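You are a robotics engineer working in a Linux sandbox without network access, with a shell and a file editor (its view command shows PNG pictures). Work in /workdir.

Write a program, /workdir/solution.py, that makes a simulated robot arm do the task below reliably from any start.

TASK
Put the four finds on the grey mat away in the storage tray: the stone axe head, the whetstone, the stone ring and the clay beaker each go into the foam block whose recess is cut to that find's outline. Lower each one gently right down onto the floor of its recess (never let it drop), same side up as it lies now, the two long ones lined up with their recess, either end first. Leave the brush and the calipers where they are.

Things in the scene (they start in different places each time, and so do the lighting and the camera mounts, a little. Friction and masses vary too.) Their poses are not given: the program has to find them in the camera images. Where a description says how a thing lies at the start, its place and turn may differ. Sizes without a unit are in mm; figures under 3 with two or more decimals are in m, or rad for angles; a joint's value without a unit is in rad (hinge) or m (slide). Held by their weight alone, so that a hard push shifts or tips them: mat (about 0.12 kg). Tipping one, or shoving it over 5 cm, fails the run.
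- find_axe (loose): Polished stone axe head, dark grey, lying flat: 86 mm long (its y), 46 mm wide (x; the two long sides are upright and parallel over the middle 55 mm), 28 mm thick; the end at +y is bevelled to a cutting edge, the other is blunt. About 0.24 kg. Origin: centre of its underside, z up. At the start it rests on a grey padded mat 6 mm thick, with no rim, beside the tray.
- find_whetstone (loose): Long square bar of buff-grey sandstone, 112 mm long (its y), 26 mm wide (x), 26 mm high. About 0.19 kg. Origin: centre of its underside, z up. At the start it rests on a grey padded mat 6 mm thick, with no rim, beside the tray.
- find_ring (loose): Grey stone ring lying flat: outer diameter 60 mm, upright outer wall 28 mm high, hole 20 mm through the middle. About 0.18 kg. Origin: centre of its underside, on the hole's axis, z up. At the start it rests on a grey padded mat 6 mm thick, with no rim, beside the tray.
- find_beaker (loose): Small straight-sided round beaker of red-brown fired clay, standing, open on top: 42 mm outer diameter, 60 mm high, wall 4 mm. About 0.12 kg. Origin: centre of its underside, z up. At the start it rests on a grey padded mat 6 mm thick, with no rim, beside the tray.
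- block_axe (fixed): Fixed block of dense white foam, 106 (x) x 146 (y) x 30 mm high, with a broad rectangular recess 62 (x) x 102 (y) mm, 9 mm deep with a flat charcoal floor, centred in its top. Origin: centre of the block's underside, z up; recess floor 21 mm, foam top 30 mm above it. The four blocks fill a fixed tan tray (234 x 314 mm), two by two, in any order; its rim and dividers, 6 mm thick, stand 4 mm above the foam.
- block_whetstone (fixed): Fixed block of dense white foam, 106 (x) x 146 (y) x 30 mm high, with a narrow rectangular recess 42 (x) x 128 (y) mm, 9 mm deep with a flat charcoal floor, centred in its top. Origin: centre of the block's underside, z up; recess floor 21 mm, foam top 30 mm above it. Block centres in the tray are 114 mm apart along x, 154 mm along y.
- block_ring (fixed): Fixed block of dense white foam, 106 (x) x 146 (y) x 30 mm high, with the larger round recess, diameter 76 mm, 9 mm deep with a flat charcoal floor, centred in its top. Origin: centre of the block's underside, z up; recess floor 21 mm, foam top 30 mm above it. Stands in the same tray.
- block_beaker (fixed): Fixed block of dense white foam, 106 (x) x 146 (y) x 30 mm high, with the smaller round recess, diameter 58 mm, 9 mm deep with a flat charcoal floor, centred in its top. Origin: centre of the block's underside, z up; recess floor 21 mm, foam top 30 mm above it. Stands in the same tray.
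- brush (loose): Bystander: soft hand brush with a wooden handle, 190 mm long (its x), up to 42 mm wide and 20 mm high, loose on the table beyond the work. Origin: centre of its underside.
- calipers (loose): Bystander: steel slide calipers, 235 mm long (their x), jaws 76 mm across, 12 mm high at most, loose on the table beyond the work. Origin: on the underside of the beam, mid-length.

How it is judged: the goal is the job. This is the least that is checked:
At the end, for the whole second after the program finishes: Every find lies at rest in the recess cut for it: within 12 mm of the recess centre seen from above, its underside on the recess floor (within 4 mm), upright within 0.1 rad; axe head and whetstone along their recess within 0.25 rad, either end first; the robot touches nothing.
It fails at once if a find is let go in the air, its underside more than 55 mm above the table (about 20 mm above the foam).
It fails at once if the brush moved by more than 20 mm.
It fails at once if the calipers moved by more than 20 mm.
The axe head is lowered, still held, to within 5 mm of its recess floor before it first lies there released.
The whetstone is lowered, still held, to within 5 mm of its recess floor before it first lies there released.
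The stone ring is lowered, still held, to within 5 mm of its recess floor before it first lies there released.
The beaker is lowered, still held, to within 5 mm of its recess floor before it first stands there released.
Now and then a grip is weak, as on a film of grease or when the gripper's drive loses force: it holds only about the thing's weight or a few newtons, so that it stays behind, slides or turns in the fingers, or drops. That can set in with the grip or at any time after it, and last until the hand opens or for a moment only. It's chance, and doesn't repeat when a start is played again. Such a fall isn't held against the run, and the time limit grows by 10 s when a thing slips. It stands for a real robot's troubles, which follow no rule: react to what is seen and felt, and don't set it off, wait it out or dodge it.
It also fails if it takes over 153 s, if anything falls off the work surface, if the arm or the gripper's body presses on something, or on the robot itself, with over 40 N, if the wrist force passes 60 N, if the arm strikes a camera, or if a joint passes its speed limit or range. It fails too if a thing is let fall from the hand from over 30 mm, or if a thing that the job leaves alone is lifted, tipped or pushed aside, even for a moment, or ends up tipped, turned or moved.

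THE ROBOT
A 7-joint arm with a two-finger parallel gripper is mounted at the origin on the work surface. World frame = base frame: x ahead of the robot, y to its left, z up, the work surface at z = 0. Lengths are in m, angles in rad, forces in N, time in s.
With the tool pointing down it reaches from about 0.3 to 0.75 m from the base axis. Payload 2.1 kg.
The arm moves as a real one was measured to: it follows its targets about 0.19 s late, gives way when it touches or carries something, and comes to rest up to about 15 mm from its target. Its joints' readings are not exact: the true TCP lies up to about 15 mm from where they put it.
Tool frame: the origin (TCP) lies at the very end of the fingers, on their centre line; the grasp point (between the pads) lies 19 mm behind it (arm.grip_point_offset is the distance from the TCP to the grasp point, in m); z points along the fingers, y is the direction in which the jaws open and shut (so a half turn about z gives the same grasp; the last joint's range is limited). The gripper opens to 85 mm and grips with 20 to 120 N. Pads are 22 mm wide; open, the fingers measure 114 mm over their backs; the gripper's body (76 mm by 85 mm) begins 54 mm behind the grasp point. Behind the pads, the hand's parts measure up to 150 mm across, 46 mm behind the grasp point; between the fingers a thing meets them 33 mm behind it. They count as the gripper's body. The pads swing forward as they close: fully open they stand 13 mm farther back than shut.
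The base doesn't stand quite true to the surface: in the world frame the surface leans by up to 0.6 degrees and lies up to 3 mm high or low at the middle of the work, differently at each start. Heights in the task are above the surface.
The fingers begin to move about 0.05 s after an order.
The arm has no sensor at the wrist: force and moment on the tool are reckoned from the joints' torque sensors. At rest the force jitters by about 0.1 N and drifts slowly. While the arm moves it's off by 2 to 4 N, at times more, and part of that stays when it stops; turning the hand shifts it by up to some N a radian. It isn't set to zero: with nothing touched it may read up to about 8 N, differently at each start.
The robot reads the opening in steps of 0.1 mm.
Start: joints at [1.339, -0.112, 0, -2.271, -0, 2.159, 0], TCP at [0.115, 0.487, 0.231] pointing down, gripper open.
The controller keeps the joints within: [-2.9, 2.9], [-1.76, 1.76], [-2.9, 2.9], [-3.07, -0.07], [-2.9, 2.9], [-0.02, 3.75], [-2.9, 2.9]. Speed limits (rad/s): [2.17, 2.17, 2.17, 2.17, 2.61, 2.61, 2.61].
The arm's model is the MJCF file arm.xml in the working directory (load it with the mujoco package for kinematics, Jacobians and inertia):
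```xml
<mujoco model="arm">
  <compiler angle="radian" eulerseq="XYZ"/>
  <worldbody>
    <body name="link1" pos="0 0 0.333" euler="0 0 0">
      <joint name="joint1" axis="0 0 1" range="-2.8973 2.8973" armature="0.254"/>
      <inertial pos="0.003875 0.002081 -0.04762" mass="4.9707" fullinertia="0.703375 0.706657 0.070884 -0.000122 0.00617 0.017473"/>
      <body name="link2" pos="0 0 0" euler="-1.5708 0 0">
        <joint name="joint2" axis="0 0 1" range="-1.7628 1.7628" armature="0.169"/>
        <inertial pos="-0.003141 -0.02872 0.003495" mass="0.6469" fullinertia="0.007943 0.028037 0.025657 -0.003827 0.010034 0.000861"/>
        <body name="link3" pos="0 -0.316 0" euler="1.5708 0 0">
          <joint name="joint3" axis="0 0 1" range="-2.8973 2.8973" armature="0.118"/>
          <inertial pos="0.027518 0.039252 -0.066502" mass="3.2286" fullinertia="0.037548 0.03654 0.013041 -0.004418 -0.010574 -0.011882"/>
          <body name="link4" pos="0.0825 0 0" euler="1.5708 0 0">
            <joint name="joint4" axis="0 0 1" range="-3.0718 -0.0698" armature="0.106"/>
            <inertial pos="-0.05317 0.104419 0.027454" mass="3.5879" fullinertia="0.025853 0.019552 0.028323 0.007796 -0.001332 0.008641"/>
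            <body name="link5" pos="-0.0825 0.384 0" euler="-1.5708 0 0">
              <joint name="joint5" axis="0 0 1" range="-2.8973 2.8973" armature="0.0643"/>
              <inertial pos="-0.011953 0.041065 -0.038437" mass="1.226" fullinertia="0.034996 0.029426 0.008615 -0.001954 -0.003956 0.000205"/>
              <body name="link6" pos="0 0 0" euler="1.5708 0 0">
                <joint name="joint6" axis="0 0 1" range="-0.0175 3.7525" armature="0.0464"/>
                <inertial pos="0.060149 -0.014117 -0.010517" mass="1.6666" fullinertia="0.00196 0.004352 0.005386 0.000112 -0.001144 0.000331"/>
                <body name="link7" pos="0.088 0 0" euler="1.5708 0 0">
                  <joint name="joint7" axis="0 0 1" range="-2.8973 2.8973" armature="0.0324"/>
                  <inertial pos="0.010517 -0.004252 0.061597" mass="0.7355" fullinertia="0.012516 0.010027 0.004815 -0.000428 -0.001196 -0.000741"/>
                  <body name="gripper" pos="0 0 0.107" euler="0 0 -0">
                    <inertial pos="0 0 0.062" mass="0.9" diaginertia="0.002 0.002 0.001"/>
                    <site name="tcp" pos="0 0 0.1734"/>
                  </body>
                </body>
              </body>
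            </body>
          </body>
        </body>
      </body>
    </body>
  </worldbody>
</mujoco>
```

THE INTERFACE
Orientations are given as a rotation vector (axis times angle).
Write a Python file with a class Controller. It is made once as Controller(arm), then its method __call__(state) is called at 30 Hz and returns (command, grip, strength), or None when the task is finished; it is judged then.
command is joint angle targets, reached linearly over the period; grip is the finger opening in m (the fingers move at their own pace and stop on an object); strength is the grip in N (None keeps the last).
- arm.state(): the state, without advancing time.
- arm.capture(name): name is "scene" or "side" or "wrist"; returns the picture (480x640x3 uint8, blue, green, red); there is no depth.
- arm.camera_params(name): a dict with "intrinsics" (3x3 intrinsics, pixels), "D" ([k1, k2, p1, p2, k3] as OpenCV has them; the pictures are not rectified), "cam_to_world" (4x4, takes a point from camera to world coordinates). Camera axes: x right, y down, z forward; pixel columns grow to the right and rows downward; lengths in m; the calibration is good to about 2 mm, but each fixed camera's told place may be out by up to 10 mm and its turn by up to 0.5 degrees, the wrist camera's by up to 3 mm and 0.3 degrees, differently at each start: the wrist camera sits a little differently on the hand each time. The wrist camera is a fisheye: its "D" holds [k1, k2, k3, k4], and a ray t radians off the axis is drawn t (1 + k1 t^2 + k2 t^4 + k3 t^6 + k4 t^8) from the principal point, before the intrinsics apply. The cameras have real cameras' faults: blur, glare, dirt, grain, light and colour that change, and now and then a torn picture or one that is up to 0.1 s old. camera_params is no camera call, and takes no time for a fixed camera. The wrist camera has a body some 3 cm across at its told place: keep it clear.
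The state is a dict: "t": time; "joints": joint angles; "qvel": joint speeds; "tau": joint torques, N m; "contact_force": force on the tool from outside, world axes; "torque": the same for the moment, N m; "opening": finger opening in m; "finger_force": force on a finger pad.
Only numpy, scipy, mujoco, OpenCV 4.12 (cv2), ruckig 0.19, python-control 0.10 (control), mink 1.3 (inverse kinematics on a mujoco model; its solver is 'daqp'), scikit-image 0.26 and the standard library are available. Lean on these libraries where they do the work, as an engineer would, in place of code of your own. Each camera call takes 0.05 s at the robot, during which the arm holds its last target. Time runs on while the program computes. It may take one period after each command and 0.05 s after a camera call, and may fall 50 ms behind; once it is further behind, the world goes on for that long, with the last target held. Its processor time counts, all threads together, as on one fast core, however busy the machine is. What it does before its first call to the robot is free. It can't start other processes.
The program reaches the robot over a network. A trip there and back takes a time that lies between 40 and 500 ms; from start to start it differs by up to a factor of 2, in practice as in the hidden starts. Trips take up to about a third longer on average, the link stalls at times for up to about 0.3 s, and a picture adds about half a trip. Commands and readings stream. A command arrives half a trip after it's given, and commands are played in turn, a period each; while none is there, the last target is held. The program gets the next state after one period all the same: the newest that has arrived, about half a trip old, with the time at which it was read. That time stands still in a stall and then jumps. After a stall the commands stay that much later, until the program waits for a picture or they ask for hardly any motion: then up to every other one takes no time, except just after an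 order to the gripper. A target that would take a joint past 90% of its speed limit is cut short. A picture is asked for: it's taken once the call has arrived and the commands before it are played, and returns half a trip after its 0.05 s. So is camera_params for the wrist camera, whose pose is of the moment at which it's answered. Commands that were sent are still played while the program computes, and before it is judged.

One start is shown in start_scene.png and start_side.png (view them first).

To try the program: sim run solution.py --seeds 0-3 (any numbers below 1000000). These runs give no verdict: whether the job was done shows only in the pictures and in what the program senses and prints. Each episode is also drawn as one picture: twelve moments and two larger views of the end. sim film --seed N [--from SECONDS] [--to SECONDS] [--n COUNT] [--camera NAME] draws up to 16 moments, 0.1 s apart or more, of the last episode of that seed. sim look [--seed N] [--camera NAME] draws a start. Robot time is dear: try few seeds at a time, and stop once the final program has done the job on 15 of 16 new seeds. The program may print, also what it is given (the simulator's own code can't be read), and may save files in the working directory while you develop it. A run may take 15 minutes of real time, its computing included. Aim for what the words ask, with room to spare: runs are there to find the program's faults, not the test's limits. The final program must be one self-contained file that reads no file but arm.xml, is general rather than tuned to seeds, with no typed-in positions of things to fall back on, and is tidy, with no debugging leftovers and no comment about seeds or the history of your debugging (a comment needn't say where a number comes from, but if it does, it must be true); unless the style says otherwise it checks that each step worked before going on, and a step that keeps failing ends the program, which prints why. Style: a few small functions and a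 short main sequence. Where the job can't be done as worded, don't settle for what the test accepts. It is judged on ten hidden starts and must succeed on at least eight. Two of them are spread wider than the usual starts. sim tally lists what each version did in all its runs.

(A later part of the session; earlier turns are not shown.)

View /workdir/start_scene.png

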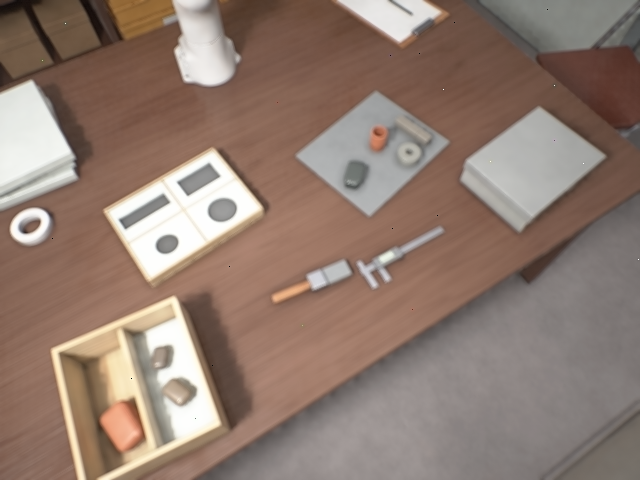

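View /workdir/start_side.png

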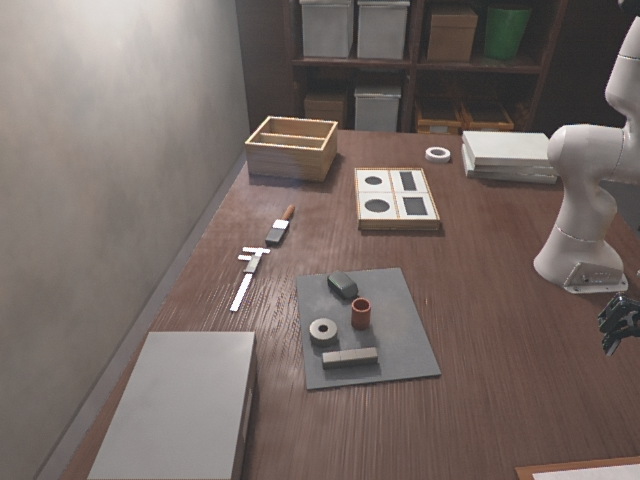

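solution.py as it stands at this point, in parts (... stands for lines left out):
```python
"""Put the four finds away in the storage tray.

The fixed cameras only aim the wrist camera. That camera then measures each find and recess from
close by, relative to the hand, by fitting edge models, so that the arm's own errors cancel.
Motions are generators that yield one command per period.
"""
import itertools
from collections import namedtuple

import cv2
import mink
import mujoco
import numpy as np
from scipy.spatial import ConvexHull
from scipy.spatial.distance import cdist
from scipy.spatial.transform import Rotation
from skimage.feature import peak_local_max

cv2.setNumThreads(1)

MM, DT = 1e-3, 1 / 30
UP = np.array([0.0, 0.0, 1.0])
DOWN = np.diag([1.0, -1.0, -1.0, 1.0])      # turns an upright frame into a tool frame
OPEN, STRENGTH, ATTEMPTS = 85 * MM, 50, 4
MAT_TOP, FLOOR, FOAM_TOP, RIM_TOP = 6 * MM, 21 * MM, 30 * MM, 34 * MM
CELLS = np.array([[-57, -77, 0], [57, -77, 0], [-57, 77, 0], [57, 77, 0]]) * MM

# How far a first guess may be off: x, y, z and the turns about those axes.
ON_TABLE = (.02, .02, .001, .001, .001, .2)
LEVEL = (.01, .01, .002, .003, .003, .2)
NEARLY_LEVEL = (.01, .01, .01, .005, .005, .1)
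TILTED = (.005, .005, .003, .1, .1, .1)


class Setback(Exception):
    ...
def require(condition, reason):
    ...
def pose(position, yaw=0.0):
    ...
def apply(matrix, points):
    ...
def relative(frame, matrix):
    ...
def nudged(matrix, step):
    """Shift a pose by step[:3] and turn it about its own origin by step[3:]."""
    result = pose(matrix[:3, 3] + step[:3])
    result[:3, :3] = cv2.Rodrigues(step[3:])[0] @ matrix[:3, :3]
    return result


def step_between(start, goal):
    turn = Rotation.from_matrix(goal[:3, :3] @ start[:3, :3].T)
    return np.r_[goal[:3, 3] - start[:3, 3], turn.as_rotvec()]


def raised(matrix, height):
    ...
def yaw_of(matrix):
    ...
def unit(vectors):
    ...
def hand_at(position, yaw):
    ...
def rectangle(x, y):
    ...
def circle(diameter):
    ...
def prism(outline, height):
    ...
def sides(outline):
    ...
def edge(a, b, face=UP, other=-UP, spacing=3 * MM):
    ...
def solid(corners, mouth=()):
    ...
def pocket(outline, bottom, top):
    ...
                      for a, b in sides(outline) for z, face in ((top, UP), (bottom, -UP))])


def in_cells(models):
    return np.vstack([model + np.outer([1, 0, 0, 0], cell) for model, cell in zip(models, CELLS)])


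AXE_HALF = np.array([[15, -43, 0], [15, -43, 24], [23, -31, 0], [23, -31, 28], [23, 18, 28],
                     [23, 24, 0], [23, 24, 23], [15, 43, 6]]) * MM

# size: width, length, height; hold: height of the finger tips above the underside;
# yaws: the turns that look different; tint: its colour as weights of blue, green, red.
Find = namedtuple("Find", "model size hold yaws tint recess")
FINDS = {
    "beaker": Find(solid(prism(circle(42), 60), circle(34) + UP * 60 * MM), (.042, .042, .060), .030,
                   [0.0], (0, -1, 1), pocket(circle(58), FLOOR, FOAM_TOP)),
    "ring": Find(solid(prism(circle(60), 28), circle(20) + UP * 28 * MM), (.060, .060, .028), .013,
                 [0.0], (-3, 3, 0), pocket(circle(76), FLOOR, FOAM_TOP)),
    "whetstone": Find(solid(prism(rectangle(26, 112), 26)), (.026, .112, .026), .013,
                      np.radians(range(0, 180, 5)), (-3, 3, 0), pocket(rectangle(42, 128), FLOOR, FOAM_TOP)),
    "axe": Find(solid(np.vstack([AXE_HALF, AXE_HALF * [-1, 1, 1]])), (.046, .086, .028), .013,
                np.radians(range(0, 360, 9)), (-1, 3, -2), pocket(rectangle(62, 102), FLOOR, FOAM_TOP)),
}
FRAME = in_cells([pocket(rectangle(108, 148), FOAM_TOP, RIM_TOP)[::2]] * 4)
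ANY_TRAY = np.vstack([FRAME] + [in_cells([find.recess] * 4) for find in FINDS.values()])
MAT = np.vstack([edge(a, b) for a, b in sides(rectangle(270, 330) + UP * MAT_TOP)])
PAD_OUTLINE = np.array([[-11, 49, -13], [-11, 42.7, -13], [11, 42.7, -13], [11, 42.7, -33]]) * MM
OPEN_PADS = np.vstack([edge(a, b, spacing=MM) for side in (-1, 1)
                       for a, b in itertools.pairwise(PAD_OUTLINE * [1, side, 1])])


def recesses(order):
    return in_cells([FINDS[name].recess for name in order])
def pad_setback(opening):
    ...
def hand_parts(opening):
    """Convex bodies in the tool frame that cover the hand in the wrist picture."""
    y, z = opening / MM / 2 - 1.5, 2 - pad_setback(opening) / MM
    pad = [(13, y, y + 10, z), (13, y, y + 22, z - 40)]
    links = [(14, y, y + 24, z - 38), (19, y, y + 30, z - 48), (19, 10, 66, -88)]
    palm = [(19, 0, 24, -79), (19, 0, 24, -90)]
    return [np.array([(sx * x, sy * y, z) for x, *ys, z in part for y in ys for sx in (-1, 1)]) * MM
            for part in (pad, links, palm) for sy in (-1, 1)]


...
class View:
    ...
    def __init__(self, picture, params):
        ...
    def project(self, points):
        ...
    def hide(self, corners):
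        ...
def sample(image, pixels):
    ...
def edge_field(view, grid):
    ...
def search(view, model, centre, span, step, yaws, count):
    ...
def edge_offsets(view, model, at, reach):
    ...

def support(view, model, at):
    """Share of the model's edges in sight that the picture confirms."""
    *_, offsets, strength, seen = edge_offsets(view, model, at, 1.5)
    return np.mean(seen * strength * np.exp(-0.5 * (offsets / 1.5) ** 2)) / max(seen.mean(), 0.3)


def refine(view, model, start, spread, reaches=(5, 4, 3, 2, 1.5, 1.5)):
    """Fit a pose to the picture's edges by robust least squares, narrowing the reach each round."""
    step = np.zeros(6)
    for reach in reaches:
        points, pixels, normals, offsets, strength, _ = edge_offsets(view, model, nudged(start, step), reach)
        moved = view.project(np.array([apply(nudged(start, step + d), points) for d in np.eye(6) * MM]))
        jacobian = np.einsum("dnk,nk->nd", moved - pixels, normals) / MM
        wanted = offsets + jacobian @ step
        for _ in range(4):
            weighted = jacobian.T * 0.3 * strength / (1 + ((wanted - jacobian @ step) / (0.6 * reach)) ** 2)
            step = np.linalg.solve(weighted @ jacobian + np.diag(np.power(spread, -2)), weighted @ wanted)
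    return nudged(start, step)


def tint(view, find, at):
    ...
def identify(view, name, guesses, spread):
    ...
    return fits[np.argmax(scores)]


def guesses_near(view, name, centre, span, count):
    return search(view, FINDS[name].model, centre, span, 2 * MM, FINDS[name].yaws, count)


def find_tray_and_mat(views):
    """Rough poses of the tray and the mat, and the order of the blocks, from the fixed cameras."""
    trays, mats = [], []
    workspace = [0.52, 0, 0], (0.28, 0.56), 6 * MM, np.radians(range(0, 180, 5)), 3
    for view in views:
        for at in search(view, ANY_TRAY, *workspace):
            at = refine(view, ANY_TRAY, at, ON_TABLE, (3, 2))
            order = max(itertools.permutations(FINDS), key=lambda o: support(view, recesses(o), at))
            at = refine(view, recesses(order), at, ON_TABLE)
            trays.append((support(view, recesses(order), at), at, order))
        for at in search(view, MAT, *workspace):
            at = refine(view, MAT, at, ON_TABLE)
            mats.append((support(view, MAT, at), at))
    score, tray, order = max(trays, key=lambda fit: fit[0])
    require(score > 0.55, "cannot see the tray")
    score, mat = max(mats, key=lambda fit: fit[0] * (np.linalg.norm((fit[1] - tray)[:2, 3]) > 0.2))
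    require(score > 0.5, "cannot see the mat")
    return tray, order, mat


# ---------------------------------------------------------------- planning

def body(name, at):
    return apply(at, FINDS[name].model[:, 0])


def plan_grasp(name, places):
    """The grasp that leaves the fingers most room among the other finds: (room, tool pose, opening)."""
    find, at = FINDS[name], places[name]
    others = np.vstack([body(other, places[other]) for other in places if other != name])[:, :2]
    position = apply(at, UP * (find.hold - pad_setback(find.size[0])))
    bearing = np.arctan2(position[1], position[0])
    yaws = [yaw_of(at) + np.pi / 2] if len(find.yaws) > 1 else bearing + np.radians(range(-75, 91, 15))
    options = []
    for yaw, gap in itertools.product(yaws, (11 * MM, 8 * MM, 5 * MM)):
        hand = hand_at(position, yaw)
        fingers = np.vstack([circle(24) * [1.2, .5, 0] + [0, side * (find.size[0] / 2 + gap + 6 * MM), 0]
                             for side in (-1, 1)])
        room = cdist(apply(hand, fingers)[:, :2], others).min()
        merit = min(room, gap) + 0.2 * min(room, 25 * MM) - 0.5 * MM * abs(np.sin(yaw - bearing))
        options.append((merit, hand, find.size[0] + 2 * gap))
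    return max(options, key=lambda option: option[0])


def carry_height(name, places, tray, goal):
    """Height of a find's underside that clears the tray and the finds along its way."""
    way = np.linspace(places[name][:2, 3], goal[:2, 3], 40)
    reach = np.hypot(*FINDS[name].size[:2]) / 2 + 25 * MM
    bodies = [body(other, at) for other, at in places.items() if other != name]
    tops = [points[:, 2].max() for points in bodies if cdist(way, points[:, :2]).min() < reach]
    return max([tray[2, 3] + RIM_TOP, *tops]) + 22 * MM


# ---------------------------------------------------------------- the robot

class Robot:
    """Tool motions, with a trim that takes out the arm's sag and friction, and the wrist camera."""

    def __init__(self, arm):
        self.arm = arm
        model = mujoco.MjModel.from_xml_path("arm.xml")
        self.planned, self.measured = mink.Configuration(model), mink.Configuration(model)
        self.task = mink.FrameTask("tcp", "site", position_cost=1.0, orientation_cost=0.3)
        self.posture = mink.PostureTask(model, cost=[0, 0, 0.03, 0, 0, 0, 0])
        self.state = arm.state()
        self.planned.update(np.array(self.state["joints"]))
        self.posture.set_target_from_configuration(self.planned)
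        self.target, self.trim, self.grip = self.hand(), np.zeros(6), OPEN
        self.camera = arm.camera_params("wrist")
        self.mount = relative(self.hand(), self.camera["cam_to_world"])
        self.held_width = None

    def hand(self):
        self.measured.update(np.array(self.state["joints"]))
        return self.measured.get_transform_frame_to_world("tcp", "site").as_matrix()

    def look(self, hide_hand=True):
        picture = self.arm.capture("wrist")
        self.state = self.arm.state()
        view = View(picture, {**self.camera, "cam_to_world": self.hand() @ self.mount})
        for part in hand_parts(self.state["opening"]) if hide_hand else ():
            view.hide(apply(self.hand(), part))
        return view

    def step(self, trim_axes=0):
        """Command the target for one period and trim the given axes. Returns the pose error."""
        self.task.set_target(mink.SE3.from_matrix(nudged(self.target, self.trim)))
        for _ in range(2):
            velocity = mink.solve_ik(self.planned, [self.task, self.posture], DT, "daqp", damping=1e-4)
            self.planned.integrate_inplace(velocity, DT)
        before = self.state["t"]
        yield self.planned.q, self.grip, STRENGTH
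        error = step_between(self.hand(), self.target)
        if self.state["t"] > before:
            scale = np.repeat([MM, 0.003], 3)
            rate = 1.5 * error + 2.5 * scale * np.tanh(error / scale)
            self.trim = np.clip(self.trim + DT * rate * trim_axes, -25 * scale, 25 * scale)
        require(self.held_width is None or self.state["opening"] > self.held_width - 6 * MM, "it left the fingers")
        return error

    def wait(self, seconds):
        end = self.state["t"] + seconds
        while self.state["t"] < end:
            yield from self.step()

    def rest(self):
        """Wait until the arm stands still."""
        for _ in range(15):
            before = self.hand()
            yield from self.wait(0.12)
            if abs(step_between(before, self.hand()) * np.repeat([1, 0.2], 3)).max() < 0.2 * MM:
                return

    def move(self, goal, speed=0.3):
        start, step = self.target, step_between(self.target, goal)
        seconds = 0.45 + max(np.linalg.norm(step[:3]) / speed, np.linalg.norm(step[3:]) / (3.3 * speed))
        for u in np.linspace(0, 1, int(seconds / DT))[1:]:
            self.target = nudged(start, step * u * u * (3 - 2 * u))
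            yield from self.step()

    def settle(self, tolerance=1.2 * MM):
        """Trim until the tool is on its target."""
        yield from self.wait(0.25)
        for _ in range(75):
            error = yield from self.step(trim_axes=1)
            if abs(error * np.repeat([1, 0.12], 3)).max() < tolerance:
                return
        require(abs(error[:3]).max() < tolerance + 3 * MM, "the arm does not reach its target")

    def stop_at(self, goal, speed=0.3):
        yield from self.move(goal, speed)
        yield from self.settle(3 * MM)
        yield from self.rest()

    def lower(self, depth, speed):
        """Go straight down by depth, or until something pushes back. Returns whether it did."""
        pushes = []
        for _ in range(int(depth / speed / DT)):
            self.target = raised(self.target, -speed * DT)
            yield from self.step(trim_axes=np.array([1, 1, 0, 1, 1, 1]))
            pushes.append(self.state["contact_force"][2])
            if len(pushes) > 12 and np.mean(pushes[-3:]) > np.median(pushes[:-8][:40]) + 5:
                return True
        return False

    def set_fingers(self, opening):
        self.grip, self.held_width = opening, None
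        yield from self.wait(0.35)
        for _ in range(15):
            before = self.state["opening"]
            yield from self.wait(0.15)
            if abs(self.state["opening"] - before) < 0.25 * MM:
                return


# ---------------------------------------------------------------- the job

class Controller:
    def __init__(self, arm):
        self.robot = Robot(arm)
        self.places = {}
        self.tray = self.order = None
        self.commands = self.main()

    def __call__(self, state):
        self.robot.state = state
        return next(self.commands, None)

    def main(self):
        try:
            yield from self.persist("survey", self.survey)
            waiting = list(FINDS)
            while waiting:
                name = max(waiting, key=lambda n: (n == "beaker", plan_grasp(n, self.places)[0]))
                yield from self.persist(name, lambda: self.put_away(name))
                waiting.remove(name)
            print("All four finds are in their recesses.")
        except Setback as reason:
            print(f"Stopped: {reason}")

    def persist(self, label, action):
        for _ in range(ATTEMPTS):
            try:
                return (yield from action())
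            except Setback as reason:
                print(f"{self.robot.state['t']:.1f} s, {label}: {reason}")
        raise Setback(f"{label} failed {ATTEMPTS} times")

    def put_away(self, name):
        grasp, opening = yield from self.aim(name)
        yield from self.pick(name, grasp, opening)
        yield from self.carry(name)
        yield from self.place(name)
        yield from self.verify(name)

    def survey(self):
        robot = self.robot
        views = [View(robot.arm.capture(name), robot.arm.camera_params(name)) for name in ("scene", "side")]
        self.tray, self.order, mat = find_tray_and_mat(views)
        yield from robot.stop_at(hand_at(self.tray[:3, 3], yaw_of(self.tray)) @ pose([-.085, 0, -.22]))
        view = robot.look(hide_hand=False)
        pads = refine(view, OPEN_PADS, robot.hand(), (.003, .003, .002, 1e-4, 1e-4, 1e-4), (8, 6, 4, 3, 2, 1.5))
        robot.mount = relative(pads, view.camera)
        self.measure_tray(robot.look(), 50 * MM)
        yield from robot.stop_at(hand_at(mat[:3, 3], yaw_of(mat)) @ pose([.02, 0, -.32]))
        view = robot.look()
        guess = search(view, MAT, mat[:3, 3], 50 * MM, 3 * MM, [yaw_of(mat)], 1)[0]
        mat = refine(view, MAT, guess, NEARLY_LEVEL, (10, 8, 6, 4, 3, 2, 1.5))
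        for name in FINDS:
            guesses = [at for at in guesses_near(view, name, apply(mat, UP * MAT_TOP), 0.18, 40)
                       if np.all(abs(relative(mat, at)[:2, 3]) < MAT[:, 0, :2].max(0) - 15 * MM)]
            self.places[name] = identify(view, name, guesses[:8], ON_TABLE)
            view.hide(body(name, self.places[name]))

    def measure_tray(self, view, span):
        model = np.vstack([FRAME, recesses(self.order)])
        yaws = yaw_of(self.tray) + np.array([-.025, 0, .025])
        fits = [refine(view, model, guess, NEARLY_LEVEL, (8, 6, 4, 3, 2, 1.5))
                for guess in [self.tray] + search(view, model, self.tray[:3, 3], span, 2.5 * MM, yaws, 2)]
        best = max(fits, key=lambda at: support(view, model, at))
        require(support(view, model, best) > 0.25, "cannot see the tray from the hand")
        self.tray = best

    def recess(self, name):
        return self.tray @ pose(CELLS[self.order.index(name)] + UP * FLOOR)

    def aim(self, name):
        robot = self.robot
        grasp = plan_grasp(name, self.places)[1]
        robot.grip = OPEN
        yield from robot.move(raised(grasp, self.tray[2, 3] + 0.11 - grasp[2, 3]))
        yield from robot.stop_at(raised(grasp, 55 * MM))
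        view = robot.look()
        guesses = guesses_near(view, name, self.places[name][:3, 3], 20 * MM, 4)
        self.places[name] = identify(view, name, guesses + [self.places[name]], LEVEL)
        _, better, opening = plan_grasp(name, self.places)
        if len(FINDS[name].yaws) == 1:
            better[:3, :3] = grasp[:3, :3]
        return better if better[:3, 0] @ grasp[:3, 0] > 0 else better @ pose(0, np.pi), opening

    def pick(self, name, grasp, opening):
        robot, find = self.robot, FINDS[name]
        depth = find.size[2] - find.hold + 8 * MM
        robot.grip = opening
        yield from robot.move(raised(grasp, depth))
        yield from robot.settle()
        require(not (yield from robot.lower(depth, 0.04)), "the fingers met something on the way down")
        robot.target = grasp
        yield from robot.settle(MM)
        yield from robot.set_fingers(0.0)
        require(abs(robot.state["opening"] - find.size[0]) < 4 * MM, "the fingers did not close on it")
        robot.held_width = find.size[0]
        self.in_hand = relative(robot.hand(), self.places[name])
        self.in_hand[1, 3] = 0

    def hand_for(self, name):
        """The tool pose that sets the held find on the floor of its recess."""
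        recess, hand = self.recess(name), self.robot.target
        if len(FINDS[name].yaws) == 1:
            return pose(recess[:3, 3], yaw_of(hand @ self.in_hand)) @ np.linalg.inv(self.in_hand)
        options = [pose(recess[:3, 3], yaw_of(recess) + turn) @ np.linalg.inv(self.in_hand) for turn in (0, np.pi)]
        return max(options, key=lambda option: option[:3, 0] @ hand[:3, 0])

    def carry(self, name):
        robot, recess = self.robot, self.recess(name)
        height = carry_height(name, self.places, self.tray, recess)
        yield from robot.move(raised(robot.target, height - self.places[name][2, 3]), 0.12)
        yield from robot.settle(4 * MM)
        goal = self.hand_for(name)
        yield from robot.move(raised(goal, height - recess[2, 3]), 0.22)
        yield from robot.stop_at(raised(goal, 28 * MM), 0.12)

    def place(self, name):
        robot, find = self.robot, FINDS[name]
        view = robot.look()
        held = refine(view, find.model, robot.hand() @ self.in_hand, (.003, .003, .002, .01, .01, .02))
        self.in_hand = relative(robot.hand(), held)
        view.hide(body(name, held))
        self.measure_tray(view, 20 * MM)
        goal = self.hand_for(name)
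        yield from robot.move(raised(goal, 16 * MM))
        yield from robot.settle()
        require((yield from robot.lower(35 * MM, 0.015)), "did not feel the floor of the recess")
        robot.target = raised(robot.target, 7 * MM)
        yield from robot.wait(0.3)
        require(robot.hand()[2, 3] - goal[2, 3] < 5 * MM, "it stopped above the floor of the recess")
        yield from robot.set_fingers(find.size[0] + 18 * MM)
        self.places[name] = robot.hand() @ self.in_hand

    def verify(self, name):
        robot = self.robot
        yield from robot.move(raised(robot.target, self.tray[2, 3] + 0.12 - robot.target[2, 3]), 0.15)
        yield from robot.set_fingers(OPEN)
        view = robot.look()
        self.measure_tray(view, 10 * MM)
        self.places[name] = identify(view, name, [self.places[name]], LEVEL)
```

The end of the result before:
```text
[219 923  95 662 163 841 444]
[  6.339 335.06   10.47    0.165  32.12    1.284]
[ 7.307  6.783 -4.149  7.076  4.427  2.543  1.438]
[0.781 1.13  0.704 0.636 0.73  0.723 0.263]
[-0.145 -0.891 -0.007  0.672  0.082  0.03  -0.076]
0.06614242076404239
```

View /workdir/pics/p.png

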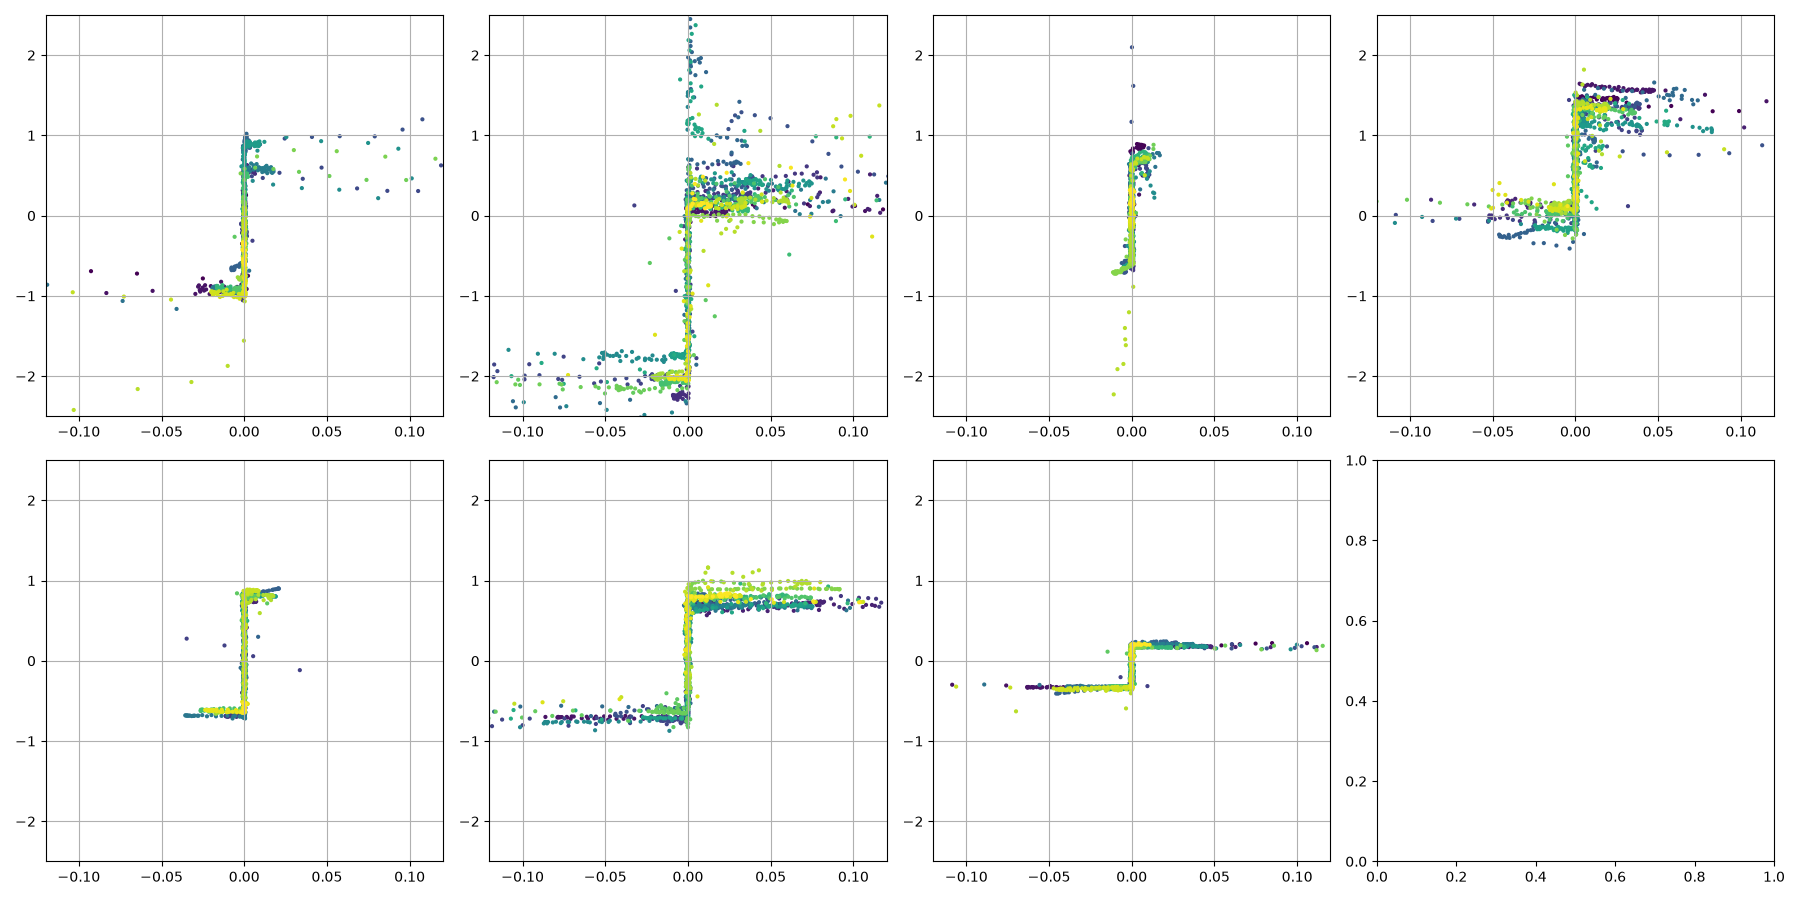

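```bash
cd /workdir; cat >> dev/ident.py <<'E'
contact=np.array([l[5][0]=='place' and l[1][2,3]-l[2][2,3]>.004 for l in L]); ok&=~contact[:,None]
def full(x): return np.r_[x[0],400,15,.1734,x[1:]]
s=least_squares(lambda x:res(full(x)),np.r_[p[0],p[4:]],loss='soft_l1',f_scale=.1,x_scale='jac'); p=full(s.x); print(p[:6],p[6:13],p[13:20],p[20:],np.median(abs(s.fun)),sep='\n')
s=least_squares(res,p,loss='soft_l1',f_scale=.1,x_scale='jac'); p=s.x; print(p[:6],p[6:13],p[13:20],p[20:],np.median(abs(s.fun)),sep='\n')
E
python dev/ident.py
```

```text
[219 923  95 662 163 841 444]
[  6.339 335.06   10.47    0.165  32.12    1.284]
[ 7.307  6.783 -4.149  7.076  4.427  2.543  1.438]
[0.781 1.13  0.704 0.636 0.73  0.723 0.263]
[-0.145 -0.891 -0.007  0.672  0.082  0.03  -0.076]
0.06614242076404239
[  6.737 400.     15.      0.173  36.037   1.759]
[ 5.75   6.902 -0.878  6.121  3.415  2.197  1.413]
[0.872 1.247 0.745 0.695 0.794 0.767 0.311]
[-0.135 -1.125 -0.025  0.865  0.065  0.079 -0.086]
0.06023753220013339
[  6.434 347.729  10.272   0.164  32.812   1.24 ]
[ 7.065  6.995 -4.674  6.904  3.614  2.445  1.433]
[0.804 1.137 0.719 0.645 0.733 0.722 0.257]
[-0.148 -0.939 -0.005  0.729  0.074  0.039 -0.076]
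0.06019659314627975
```

```bash
cd /workdir; python - <<'E'
s=open('solution.py').read()
s=s.replace('''[[15, -43, 0], [15, -43, 24], [23, -31, 0], [23, -31, 28], [23, 18, 28],
                     [23, 24, 0], [23, 24, 23], [15, 43, 6]]''','''[[14, -43, 0], [14, -43, 22], [23, -29, 0], [23, -29, 27], [23, 26, 0],
                     [23, 26, 27], [18, 39, 8], [7, 43, 8]]''')
s=s.replace("[[-11, 49, -13], [-11, 42.7, -13], [11, 42.7, -13], [11, 42.7, -33]]","[[-9.7, 48, -13], [-9.7, 42.7, -13], [10, 42.7, -13], [10.5, 42.7, -33]]")
s=s.replace('''    links = [(14, y, y + 24, z - 38), (19, y, y + 30, z - 48), (19, 10, 66, -88)]
    palm = [(19, 0, 24, -79), (19, 0, 24, -90)]''','''    links = [(14, y + 1, y + 24, z - 38), (16, y + 1, y + 30, z - 48), (16, 14, 66, -88)]
    palm = [(18, 0, 24, -80), (18, 0, 24, -90)]''')
s=s.replace('''"model size hold yaws tint recess")''','''"model size mass hold yaws tint recess")''').replace(".060), .030,",".060), .12, .028,").replace(".060, .028), .013",".060, .028), .18, .013").replace(".026), .013",".026), .19, .013").replace(".086, .028), .013",".086, .028), .24, .013")
s=s.replace('''# How far a first''','''# The arm as identified from its motion: servo stiffness in joint and flange space,
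# and each joint's dry friction and steady torque error.
JOINT_STIFFNESS = np.diag([40, 30, 50, 25, 35, 25, 10])
FLANGE_STIFFNESS = np.diag([360, 360, 360, 12, 12, 12])
FRICTION = np.array([0.82, 1.17, 0.72, 0.66, 0.75, 0.73, 0.27])
BIAS = np.array([-0.14, -1.0, 0, 0.77, 0.07, 0.05, -0.08])

# How far a first''')
a=s.index('def plan_grasp'); b=s.index('def carry_height')
s=s[:a]+'''def is_round(name):
    return len(FINDS[name].yaws) == 1


def grasp_on(name, at, near):
    """The tool pose that grips a find across its width, turned as nearly as may be like near."""
    find, yaw = FINDS[name], yaw_of(relative(at, near))
    height = find.hold - pad_setback(find.size[0])
    return at @ pose(UP * height, yaw if is_round(name) else np.copysign(np.pi / 2, yaw)) @ DOWN


def plan_grasp(name, places, tray):
    """The grasp that leaves the fingers most room among their neighbours: (merit, tool pose, opening)."""
    at, width = places[name], FINDS[name].size[0]
    others = np.vstack([apply(tray, RIM[:, 0])] + [body(n, places[n]) for n in places if n != name])
    others = others[others[:, 2] > at[2, 3] + 15 * MM, :2]
    bearing = np.arctan2(at[1, 3], at[0, 3])
    options = []
    for turn, gap in itertools.product(np.radians(range(-90, 91, 15)) if is_round(name) else [0],
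                                       (11 * MM, 8 * MM, 5 * MM)):
        hand = grasp_on(name, at, pose(0, bearing + turn))
        fingers = np.vstack([circle(26) * [1, .5, 0] + [0, side * (width / 2 + gap + 6 * MM), 0]
                             for side in (-1, 1)])
        room = cdist(apply(hand, fingers)[:, :2], others).min(initial=25 * MM)
        options.append((min(room, gap) + 0.2 * room - 0.5 * MM * abs(turn), hand, width + 2 * gap))
    return max(options, key=lambda option: option[0])


'''+s[b:]
s=s.replace("PAD_OUTLINE =","RIM = np.vstack([edge(a, b) for a, b in sides(rectangle(234, 314) + UP * RIM_TOP)])\nPAD_OUTLINE =",1)
s=s.replace('''def find_tray_and_mat''','''def held_pose(view, name, hand, in_hand):
    """The pose of a gripped find in the tool frame: as expected, or clearly slid or turned."""
    find = FINDS[name]
    expected = refine(view, find.model, hand @ in_hand, (.003, .003, .001, .005, .005, .02))
    slips = itertools.product(np.arange(0, find.size[2] - find.hold, 6 * MM), (-.3, -.15, 0, .15, .3))
    fits = [refine(view, find.model, hand @ nudged(np.eye(4), np.r_[UP * slide, 0, turn, 0]) @ in_hand,
                   (.003, .001, .003, .005, .08, .01), (8, 5, 3, 2, 1.5)) for slide, turn in slips]
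    return relative(hand, max([expected] + fits, key=lambda at: support(view, find.model, at) + 0.1 * (at is expected)))


def find_tray_and_mat''')
s=s[:s.index('class Robot')]+'''class Robot:
    """Tool motions, with the arm's friction and sag compensated, and the wrist camera."""

    def __init__(self, arm):
        self.arm, self.state = arm, arm.state()
        model = mujoco.MjModel.from_xml_path("arm.xml")
        self.planned = mink.Configuration(model, np.array(self.state["joints"]))
        self.measured = mink.Configuration(model)
        self.task = mink.FrameTask("tcp", "site", position_cost=1.0, orientation_cost=0.3)
        self.posture = mink.PostureTask(model, cost=[0, 0, 0.03, 0, 0, 0, 0])
        self.posture.set_target_from_configuration(self.planned)
        self.target, self.trim, self.grip = self.hand(), np.zeros(6), OPEN
        self.camera = arm.camera_params("wrist")
        self.mount = relative(self.hand(), self.camera["cam_to_world"])
        self.load = None

    def hand(self):
        self.measured.update(np.array(self.state["joints"]))
        return self.measured.get_transform_frame_to_world("tcp", "site").as_matrix()

    def holding(self):
        return self.load is not None and self.state["opening"] > self.load.size[0] - 6 * MM

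    def look(self, hide_hand=True):
        picture = self.arm.capture("wrist")
        self.state = self.arm.state()
        view = View(picture, {**self.camera, "cam_to_world": self.hand() @ self.mount})
        for part in hand_parts(self.state["opening"]) if hide_hand else ():
            view.hide(apply(self.hand(), part))
        return view

    def joint_command(self):
        """Joint targets for the tool's target, led by what friction and weight will take away."""
        self.task.set_target(mink.SE3.from_matrix(nudged(self.target, self.trim)))
        for _ in range(2):
            velocity = mink.solve_ik(self.planned, [self.task, self.posture], DT, "daqp", damping=1e-4)
            self.planned.integrate_inplace(velocity, DT)
        joints, jacobian = self.planned.q, self.planned.get_frame_jacobian("gripper", "body")
        torque = BIAS + 0.8 * FRICTION * np.tanh((joints - self.state["joints"]) / 0.002)
        torque -= jacobian[2] * 9.81 * (self.load.mass if self.load else 0)
        return joints + np.linalg.solve(JOINT_STIFFNESS + jacobian.T @ FLANGE_STIFFNESS @ jacobian, torque)

    def step(self, trim_axes=0):
        """Command the target for one period, integrating the error on the given axes. Returns the error."""
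        before = self.state["t"]
        yield self.joint_command(), self.grip, STRENGTH
        error = step_between(self.hand(), self.target)
        if self.state["t"] > before:
            limit = np.repeat([0.015, 0.04], 3)
            self.trim = np.clip(self.trim + 1.3 * DT * error * trim_axes, -limit, limit)
        require(self.load is None or self.holding(), "it slipped out of the fingers")
        return error

    def wait(self, seconds):
        end = self.state["t"] + seconds
        while self.state["t"] < end:
            yield from self.step()

    def rest(self):
        """Wait until the arm stands still."""
        for _ in range(15):
            before = self.hand()
            yield from self.wait(0.12)
            if abs(step_between(before, self.hand()) * np.repeat([1, 0.2], 3)).max() < 0.2 * MM:
                return

    def move(self, goal, speed=0.3):
        start, step = self.target, step_between(self.target, goal)
        seconds = 0.45 + max(np.linalg.norm(step[:3]) / speed, np.linalg.norm(step[3:]) / (3.3 * speed))
        for u in np.linspace(0, 1, int(seconds / DT))[1:]:
            self.target = nudged(start, step * u * u * (3 - 2 * u))
            yield from self.step()

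    def settle(self, tolerance=MM):
        """Let the arm catch up, then trim until the tool is on its target."""
        yield from self.wait(0.45)
        for _ in range(75):
            error = yield from self.step(trim_axes=1)
            if abs(error * np.repeat([1, 0.12], 3)).max() < tolerance:
                return
        require(abs(error[:3]).max() < tolerance + 3 * MM, "the arm does not reach its target")

    def stop_at(self, goal, speed=0.3):
        yield from self.move(goal, speed)
        yield from self.settle(3 * MM)
        yield from self.rest()

    def advance(self, travel, speed):
        """Go straight on by travel, or until something pushes back. Returns whether it did."""
        direction, pushes = unit(travel), []
        for _ in range(int(np.linalg.norm(travel) / speed / DT)):
            self.target = pose(direction * speed * DT) @ self.target
            yield from self.step(trim_axes=np.array([1, 1, 0, 1, 1, 1]))
            pushes.append(-direction @ self.state["contact_force"])
            if len(pushes) > 12 and np.mean(pushes[-3:]) > np.median(pushes[:-8][:40]) + 5:
                return True
        return False

    def set_fingers(self, opening):
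        """Move the fingers gently to an opening and wait until they stand."""
        start = self.state["opening"]
        for self.grip in np.linspace(start, opening, int(abs(opening - start) / 0.06 / DT) + 2):
            yield from self.step()
        yield from self.wait(0.2)
        for _ in range(15):
            before = self.state["opening"]
            yield from self.wait(0.12)
            gripping = opening < before and self.state["finger_force"] > 0
            if abs(self.state["opening"] - (before if gripping else opening)) < 0.8 * MM:
                return

    def release(self, opening):
        """Take the pressure off what was set down, then let go of it."""
        self.load = None
        self.target = raised(self.target, self.hand()[2, 3] - self.target[2, 3])
        yield from self.wait(0.2)
        yield from self.set_fingers(min(opening, OPEN))

    def rise_to(self, height):
        yield from self.move(raised(self.target, max(0, height - self.target[2, 3])), 0.15)


# ---------------------------------------------------------------- the job

class Controller:
    def __init__(self, arm):
        self.robot = Robot(arm)
        self.places = {}
        self.tray = self.order = self.in_hand = None
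        self.commands = self.main()

    def __call__(self, state):
        self.robot.state = state
        return next(self.commands, None)

    def main(self):
        try:
            yield from self.persist("survey", lambda again: self.survey())
            waiting = list(FINDS)
            while waiting:      # the tall beaker first, then whichever has most room around it
                name = max(waiting, key=lambda n: (n == "beaker", plan_grasp(n, self.places, self.tray)[0]))
                yield from self.persist(name, lambda again: self.put_away(name, again))
                waiting.remove(name)
            print("All four finds are in their recesses.")
        except Setback as reason:
            print(f"Stopped: {reason}")

    def persist(self, label, action, attempts=4):
        for attempt in range(attempts):
            try:
                return (yield from action(attempt > 0))
            except Setback as reason:
                print(f"{self.robot.state['t']:.1f} s, {label}: {reason}")
        raise Setback(f"{label} failed {attempts} times")

    def put_away(self, name, again):
        try:
            if again:
                yield from self.relocate(name)
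            grasp, opening = yield from self.aim(name, again)
            yield from self.pick(name, grasp, opening)
            yield from self.carry(name)
            yield from self.place(name)
            yield from self.verify(name)
        except Setback:
            yield from self.recover(name)
            raise

    def survey(self):
        """Find the tray and the finds, and calibrate the wrist camera against the finger tips."""
        robot = self.robot
        views = [View(robot.arm.capture(name), robot.arm.camera_params(name)) for name in ("scene", "side")]
        self.tray, self.order, mat = find_tray_and_mat(views)
        yield from robot.stop_at(hand_at(self.tray[:3, 3], yaw_of(self.tray)) @ pose([-.085, 0, -.22]))
        view = robot.look(hide_hand=False)
        pads = refine(view, OPEN_PADS, robot.hand(), (.003, .003, .002, 1e-4, 1e-4, 1e-4), (8, 6, 4, 3, 2, 1.5))
        robot.mount = relative(pads, view.camera)
        self.measure_tray(robot.look(), 50 * MM)
        yield from robot.stop_at(hand_at(mat[:3, 3], yaw_of(mat)) @ pose([.02, 0, -.32]))
        view = robot.look()
        guess = search(view, MAT, mat[:3, 3], 50 * MM, 3 * MM, [yaw_of(mat)], 1)[0]
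        mat = refine(view, MAT, guess, NEARLY_LEVEL, (10, 8, 6, 4, 3, 2, 1.5))
        for name in FINDS:
            guesses = [at for at in guesses_near(view, name, apply(mat, UP * MAT_TOP), 0.18, 40)
                       if np.all(abs(relative(mat, at)[:2, 3]) < MAT[:, 0, :2].max(0) - 15 * MM)]
            self.places[name] = identify(view, name, guesses[:8], ON_TABLE)
            view.hide(body(name, self.places[name]))

    def measure_tray(self, view, span):
        model = np.vstack([FRAME, recesses(self.order)])
        yaws = yaw_of(self.tray) + np.array([-.025, 0, .025])
        fits = [refine(view, model, guess, NEARLY_LEVEL, (8, 6, 4, 3, 2, 1.5))
                for guess in [self.tray] + search(view, model, self.tray[:3, 3], span, 2.5 * MM, yaws, 2)]
        best = max(fits, key=lambda at: support(view, model, at))
        require(support(view, model, best) > 0.25, "cannot see the tray from the hand")
        self.tray = best

    def recess(self, name):
        return self.tray @ pose(CELLS[self.order.index(name)] + UP * FLOOR)

    def relocate(self, name):
        """Look for a find around where it was last known; it may lie on anything, and askew."""
        robot, table = self.robot, self.tray[2, 3]
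        x, y = self.places[name][:2, 3]
        yield from robot.stop_at(hand_at([x, y, table + 0.22], yaw_of(robot.target) + 0.5) @ pose([.02, 0, 0]))
        view = robot.look()
        for other in self.places.keys() - {name}:
            view.hide(body(other, self.places[other]))
        guesses = [at for z in (MAT_TOP, FOAM_TOP) for at in guesses_near(view, name, [x, y, table + z], 0.12, 6)]
        self.places[name] = identify(view, name, guesses, TILTED)

    def aim(self, name, again):
        """Measure a find from just above it. Returns the tool pose and the opening to grasp it with."""
        robot = self.robot
        _, grasp, opening = plan_grasp(name, self.places, self.tray)
        yield from robot.move(raised(grasp, self.tray[2, 3] + TRAVEL - grasp[2, 3]))
        yield from robot.stop_at(grasp @ pose(-55 * MM * UP))
        view = robot.look()
        guesses = guesses_near(view, name, self.places[name][:3, 3], 20 * MM, 4)
        self.places[name] = identify(view, name, guesses + [self.places[name]], TILTED if again else LEVEL)
        return grasp_on(name, self.places[name], grasp), opening

    def pick(self, name, grasp, opening):
        robot, find = self.robot, FINDS[name]
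        approach = grasp[:3, 2] * (find.size[2] - find.hold + 8 * MM)
        robot.grip = opening
        yield from robot.move(pose(-approach) @ grasp, 0.12)
        yield from robot.settle(1.5 * MM)
        require(not (yield from robot.advance(approach, 0.03)), "the fingers met something on the way down")
        robot.target = grasp
        yield from robot.settle()
        yield from robot.set_fingers(find.size[0] - 14 * MM)
        require(abs(robot.state["opening"] - find.size[0]) < 4 * MM, "the fingers did not close on it")
        robot.load = find
        self.in_hand = relative(robot.hand(), self.places[name])
        self.in_hand[1, 3] = 0      # the jaws have centred it

    def hand_for(self, name):
        """The tool pose that sets the held find on the floor of its recess."""
        recess, hand = self.recess(name), self.robot.target
        yaws = [yaw_of(hand @ self.in_hand)] if is_round(name) else yaw_of(recess) + np.array([0, np.pi])
        options = [pose(recess[:3, 3], yaw) @ np.linalg.inv(self.in_hand) for yaw in yaws]
        return max(options, key=lambda option: option[:3, 0] @ (hand[:3, 0] + unit(recess[:3, 3])))

    def carry(self, name):
        """Lift a find, see that it came along properly, and bring it low over its recess."""
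        robot, recess = self.robot, self.recess(name)
        height = carry_height(name, self.places, self.tray, recess)
        yield from robot.stop_at(raised(robot.target, height - self.places[name][2, 3]), 0.1)
        slip = step_between(self.in_hand, held_pose(robot.look(), name, robot.hand(), self.in_hand))
        require(slip[2] < 5 * MM and abs(slip[4]) < 0.15, "it slid in the fingers")
        goal = self.hand_for(name)
        yield from robot.move(raised(goal, height - recess[2, 3]), 0.22)
        yield from robot.stop_at(raised(goal, 28 * MM), 0.1)

    def place(self, name):
        """Line the find up with its recess, both seen in one picture, and lower it onto the floor."""
        robot = self.robot
        for _ in range(3):
            view = robot.look()
            self.in_hand = held_pose(view, name, robot.hand(), self.in_hand)
            view.hide(body(name, robot.hand() @ self.in_hand))
            self.measure_tray(view, 20 * MM)
            goal = self.hand_for(name)
            yield from robot.move(raised(goal, 16 * MM))
            yield from robot.settle(1.5 * MM)
            touched = yield from robot.advance(-45 * MM * UP, 0.015)
            if touched and robot.hand()[2, 3] - goal[2, 3] < 5 * MM:
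                self.places[name] = robot.hand() @ self.in_hand
                return (yield from robot.release(FINDS[name].size[0] + 18 * MM))
            yield from robot.stop_at(raised(goal, 28 * MM), 0.1)
        raise Setback("it does not go down onto the floor of its recess")

    def verify(self, name):
        robot = self.robot
        yield from robot.rise_to(self.tray[2, 3] + TRAVEL)
        robot.grip = OPEN
        yield from robot.wait(0.5)
        yield from robot.rest()
        view = robot.look()
        self.measure_tray(view, 10 * MM)
        guesses = guesses_near(view, name, self.recess(name)[:3, 3], 16 * MM, 3)
        self.places[name] = identify(view, name, guesses + [self.places[name]], LEVEL)
        error = relative(self.recess(name), self.places[name])
        lined_up = is_round(name) or abs(error[1, 0]) < 0.15
        require(np.all(abs(error[:3, 3]) < [.008, .008, .006]) and lined_up, "it does not lie in its recess")

    def recover(self, name):
        """After a setback, set down what is still held, free the hand and draw back."""
        robot = self.robot
        if robot.holding():
            with contextlib.suppress(Setback):
                yield from robot.stop_at(raised(robot.hand(), 4 * MM))
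                yield from robot.advance(-0.13 * UP, 0.025)
        if robot.load:
            self.places[name] = robot.hand() @ self.in_hand
        yield from robot.release(max(robot.grip, robot.state["opening"] + 14 * MM))
        yield from robot.rise_to(self.tray[2, 3] + TRAVEL)
        robot.grip = OPEN
'''
s=s.replace("import itertools","import contextlib\nimport itertools",1).replace("OPEN, STRENGTH, ATTEMPTS = 85 * MM, 50, 4","OPEN, STRENGTH = 85 * MM, 50\nTRAVEL = 0.12                               # height of the empty hand on its way")
# refine in a chosen frame's axes
s=s.replace('''def refine(view, model, start, spread, reaches=(5, 4, 3, 2, 1.5, 1.5)):
    """Fit a pose to the picture's edges by robust least squares, narrowing the reach each round."""
    step = np.zeros(6)
''','''def refine(view, model, start, spread, reaches=(5, 4, 3, 2, 1.5, 1.5), axes=np.eye(3)):
    """Fit a pose to the picture's edges by robust least squares, narrowing the reach each round."""
    step, axes = np.zeros(6), np.kron(np.eye(2), axes)
    prior = axes @ np.diag(np.power(spread, -2)) @ axes.T
''').replace("weighted @ jacobian + np.diag(np.power(spread, -2))","weighted @ jacobian + prior").replace("(8, 5, 3, 2, 1.5)) for slide","(8, 5, 3, 2, 1.5), hand[:3, :3]) for slide")
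open('solution.py','w').write(s)
E
cat > dev/armsim.py <<'E'
import sys,re; sys.path.insert(0,'.')
import numpy as np, mujoco
np.set_printoptions(precision=1,suppress=True,linewidth=170)
def trial(S,fs,delay,seed):
    rng=np.random.default_rng(seed)
    M=mujoco.MjModel.from_xml_path('arm.xml'); M.opt.gravity[:]=0; M.opt.timestep=1/600; M.opt.noslip_iterations=5
    M.dof_frictionloss[:]=np.array([.87,1.25,.745,.7,.79,.77,.31])*fs*rng.uniform(.9,1.1,7); b=np.array([-.135,-1.125,0,.865,.065,.08,-.086])+rng.normal(size=7)*[.1,.25,.05,.2,.03,.08,.01]
    D=mujoco.MjData(M); D.qpos[:]=[1.339,-.112,0,-2.271,0,2.159,0]; mujoco.mj_forward(M,D)
    st=lambda:dict(t=D.time,joints=D.qpos.copy(),opening=.085,contact_force=np.zeros(3))
    class A:
        state=staticmethod(st)
        def camera_params(s,n): return {'cam_to_world':np.eye(4)}
    r=S['Robot'](A()); out=[]; E=[]
    def job():
        for k in range(3):
            g=S['hand_at']([rng.uniform(.38,.66),rng.uniform(-.35,.35),.02],rng.uniform(-2,2)); t0=D.time
            yield from r.stop_at(S['pose']([.005,-.006,.055])@g); t0=D.time
            yield from r.move(S['raised'](g,.022),.12); yield from r.settle(.0015); E.clear()
            yield from r.advance(np.array([0,0,-.022]),.02); r.target=g; yield from r.settle(); t=D.time-t0; yield from r.wait(.7)
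            out.append([t,abs(np.array(E)[:,:2]).max()*1e3,abs(E[-1][:3]).max()*1e3])
    Q=[D.qpos.copy()]*(delay+1); J=np.zeros((6,7)); Kx=np.repeat([400,15],3); Dx=np.repeat([37,2],3);Kq=np.array([40,30,50,25,35,25,10]);Dq=np.array([4,6,5,5,3,2,1])
    for c in job():
        Q.append(c[0]); a=Q.pop(0)
        for i in range(20):
            e=a+(Q[0]-a)*(i+1)/20-D.qpos; mujoco.mj_jacBody(M,D,J[:3],J[3:],8)
            D.qfrc_applied[:]=Kq*e-Dq*D.qvel+J.T@(Kx*(J@e)-Dx*(J@D.qvel))-b; mujoco.mj_step(M,D)
        r.state=st(); E.append(S['step_between'](r.hand(),r.target))
    return np.max(out,0)
src=open('solution.py').read()
for k,eps,g in [(.8,.002,1.3),(.65,.002,1.3),(.8,.004,1.3),(.8,.001,1.3),(.8,.002,.9)]:
    S={}; exec(src.replace('0.8 * FRICTION',f'{k} * FRICTION').replace('/ 0.002)',f'/ {eps})').replace('1.3 * DT',f'{g} * DT'),S)
    print(k,eps,g,*[trial(S,fs,d,i) for i,(fs,d) in enumerate([(1,4),(1,7),(1,10),(.75,7),(1.3,7)])])
E
OMP_NUM_THREADS=1 python dev/armsim.py
```

```text
0.8 0.002 1.3 [2.8 1.  0.9] [4.5 1.4 0.5] [4.8 1.6 1.1] [3.  1.2 1.1] [4.8 1.3 0.9]
0.65 0.002 1.3 [3.  1.1 1. ] [5.9 3.  0.4] [4.8 1.9 0.5] [3.  1.1 0.7] [4.9 1.6 0.7]
0.8 0.004 1.3 [3.1 1.1 0.9] [4.8 1.7 0.5] [5.3 2.  1.2] [3.  1.4 0.8] [5.8 3.2 0.7]
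0.8 0.001 1.3 [2.8 0.9 0.5] [4.5 1.8 0.3] [4.6 1.5 1. ] [3.1 1.  1.2] [5.3 1.3 0.7]
0.8 0.002 0.9 [2.8 1.  0.8] [4.9 1.4 0.7] [4.1 1.5 1. ] [3.2 1.  0.9] [5.6 1.2 1. ]
```

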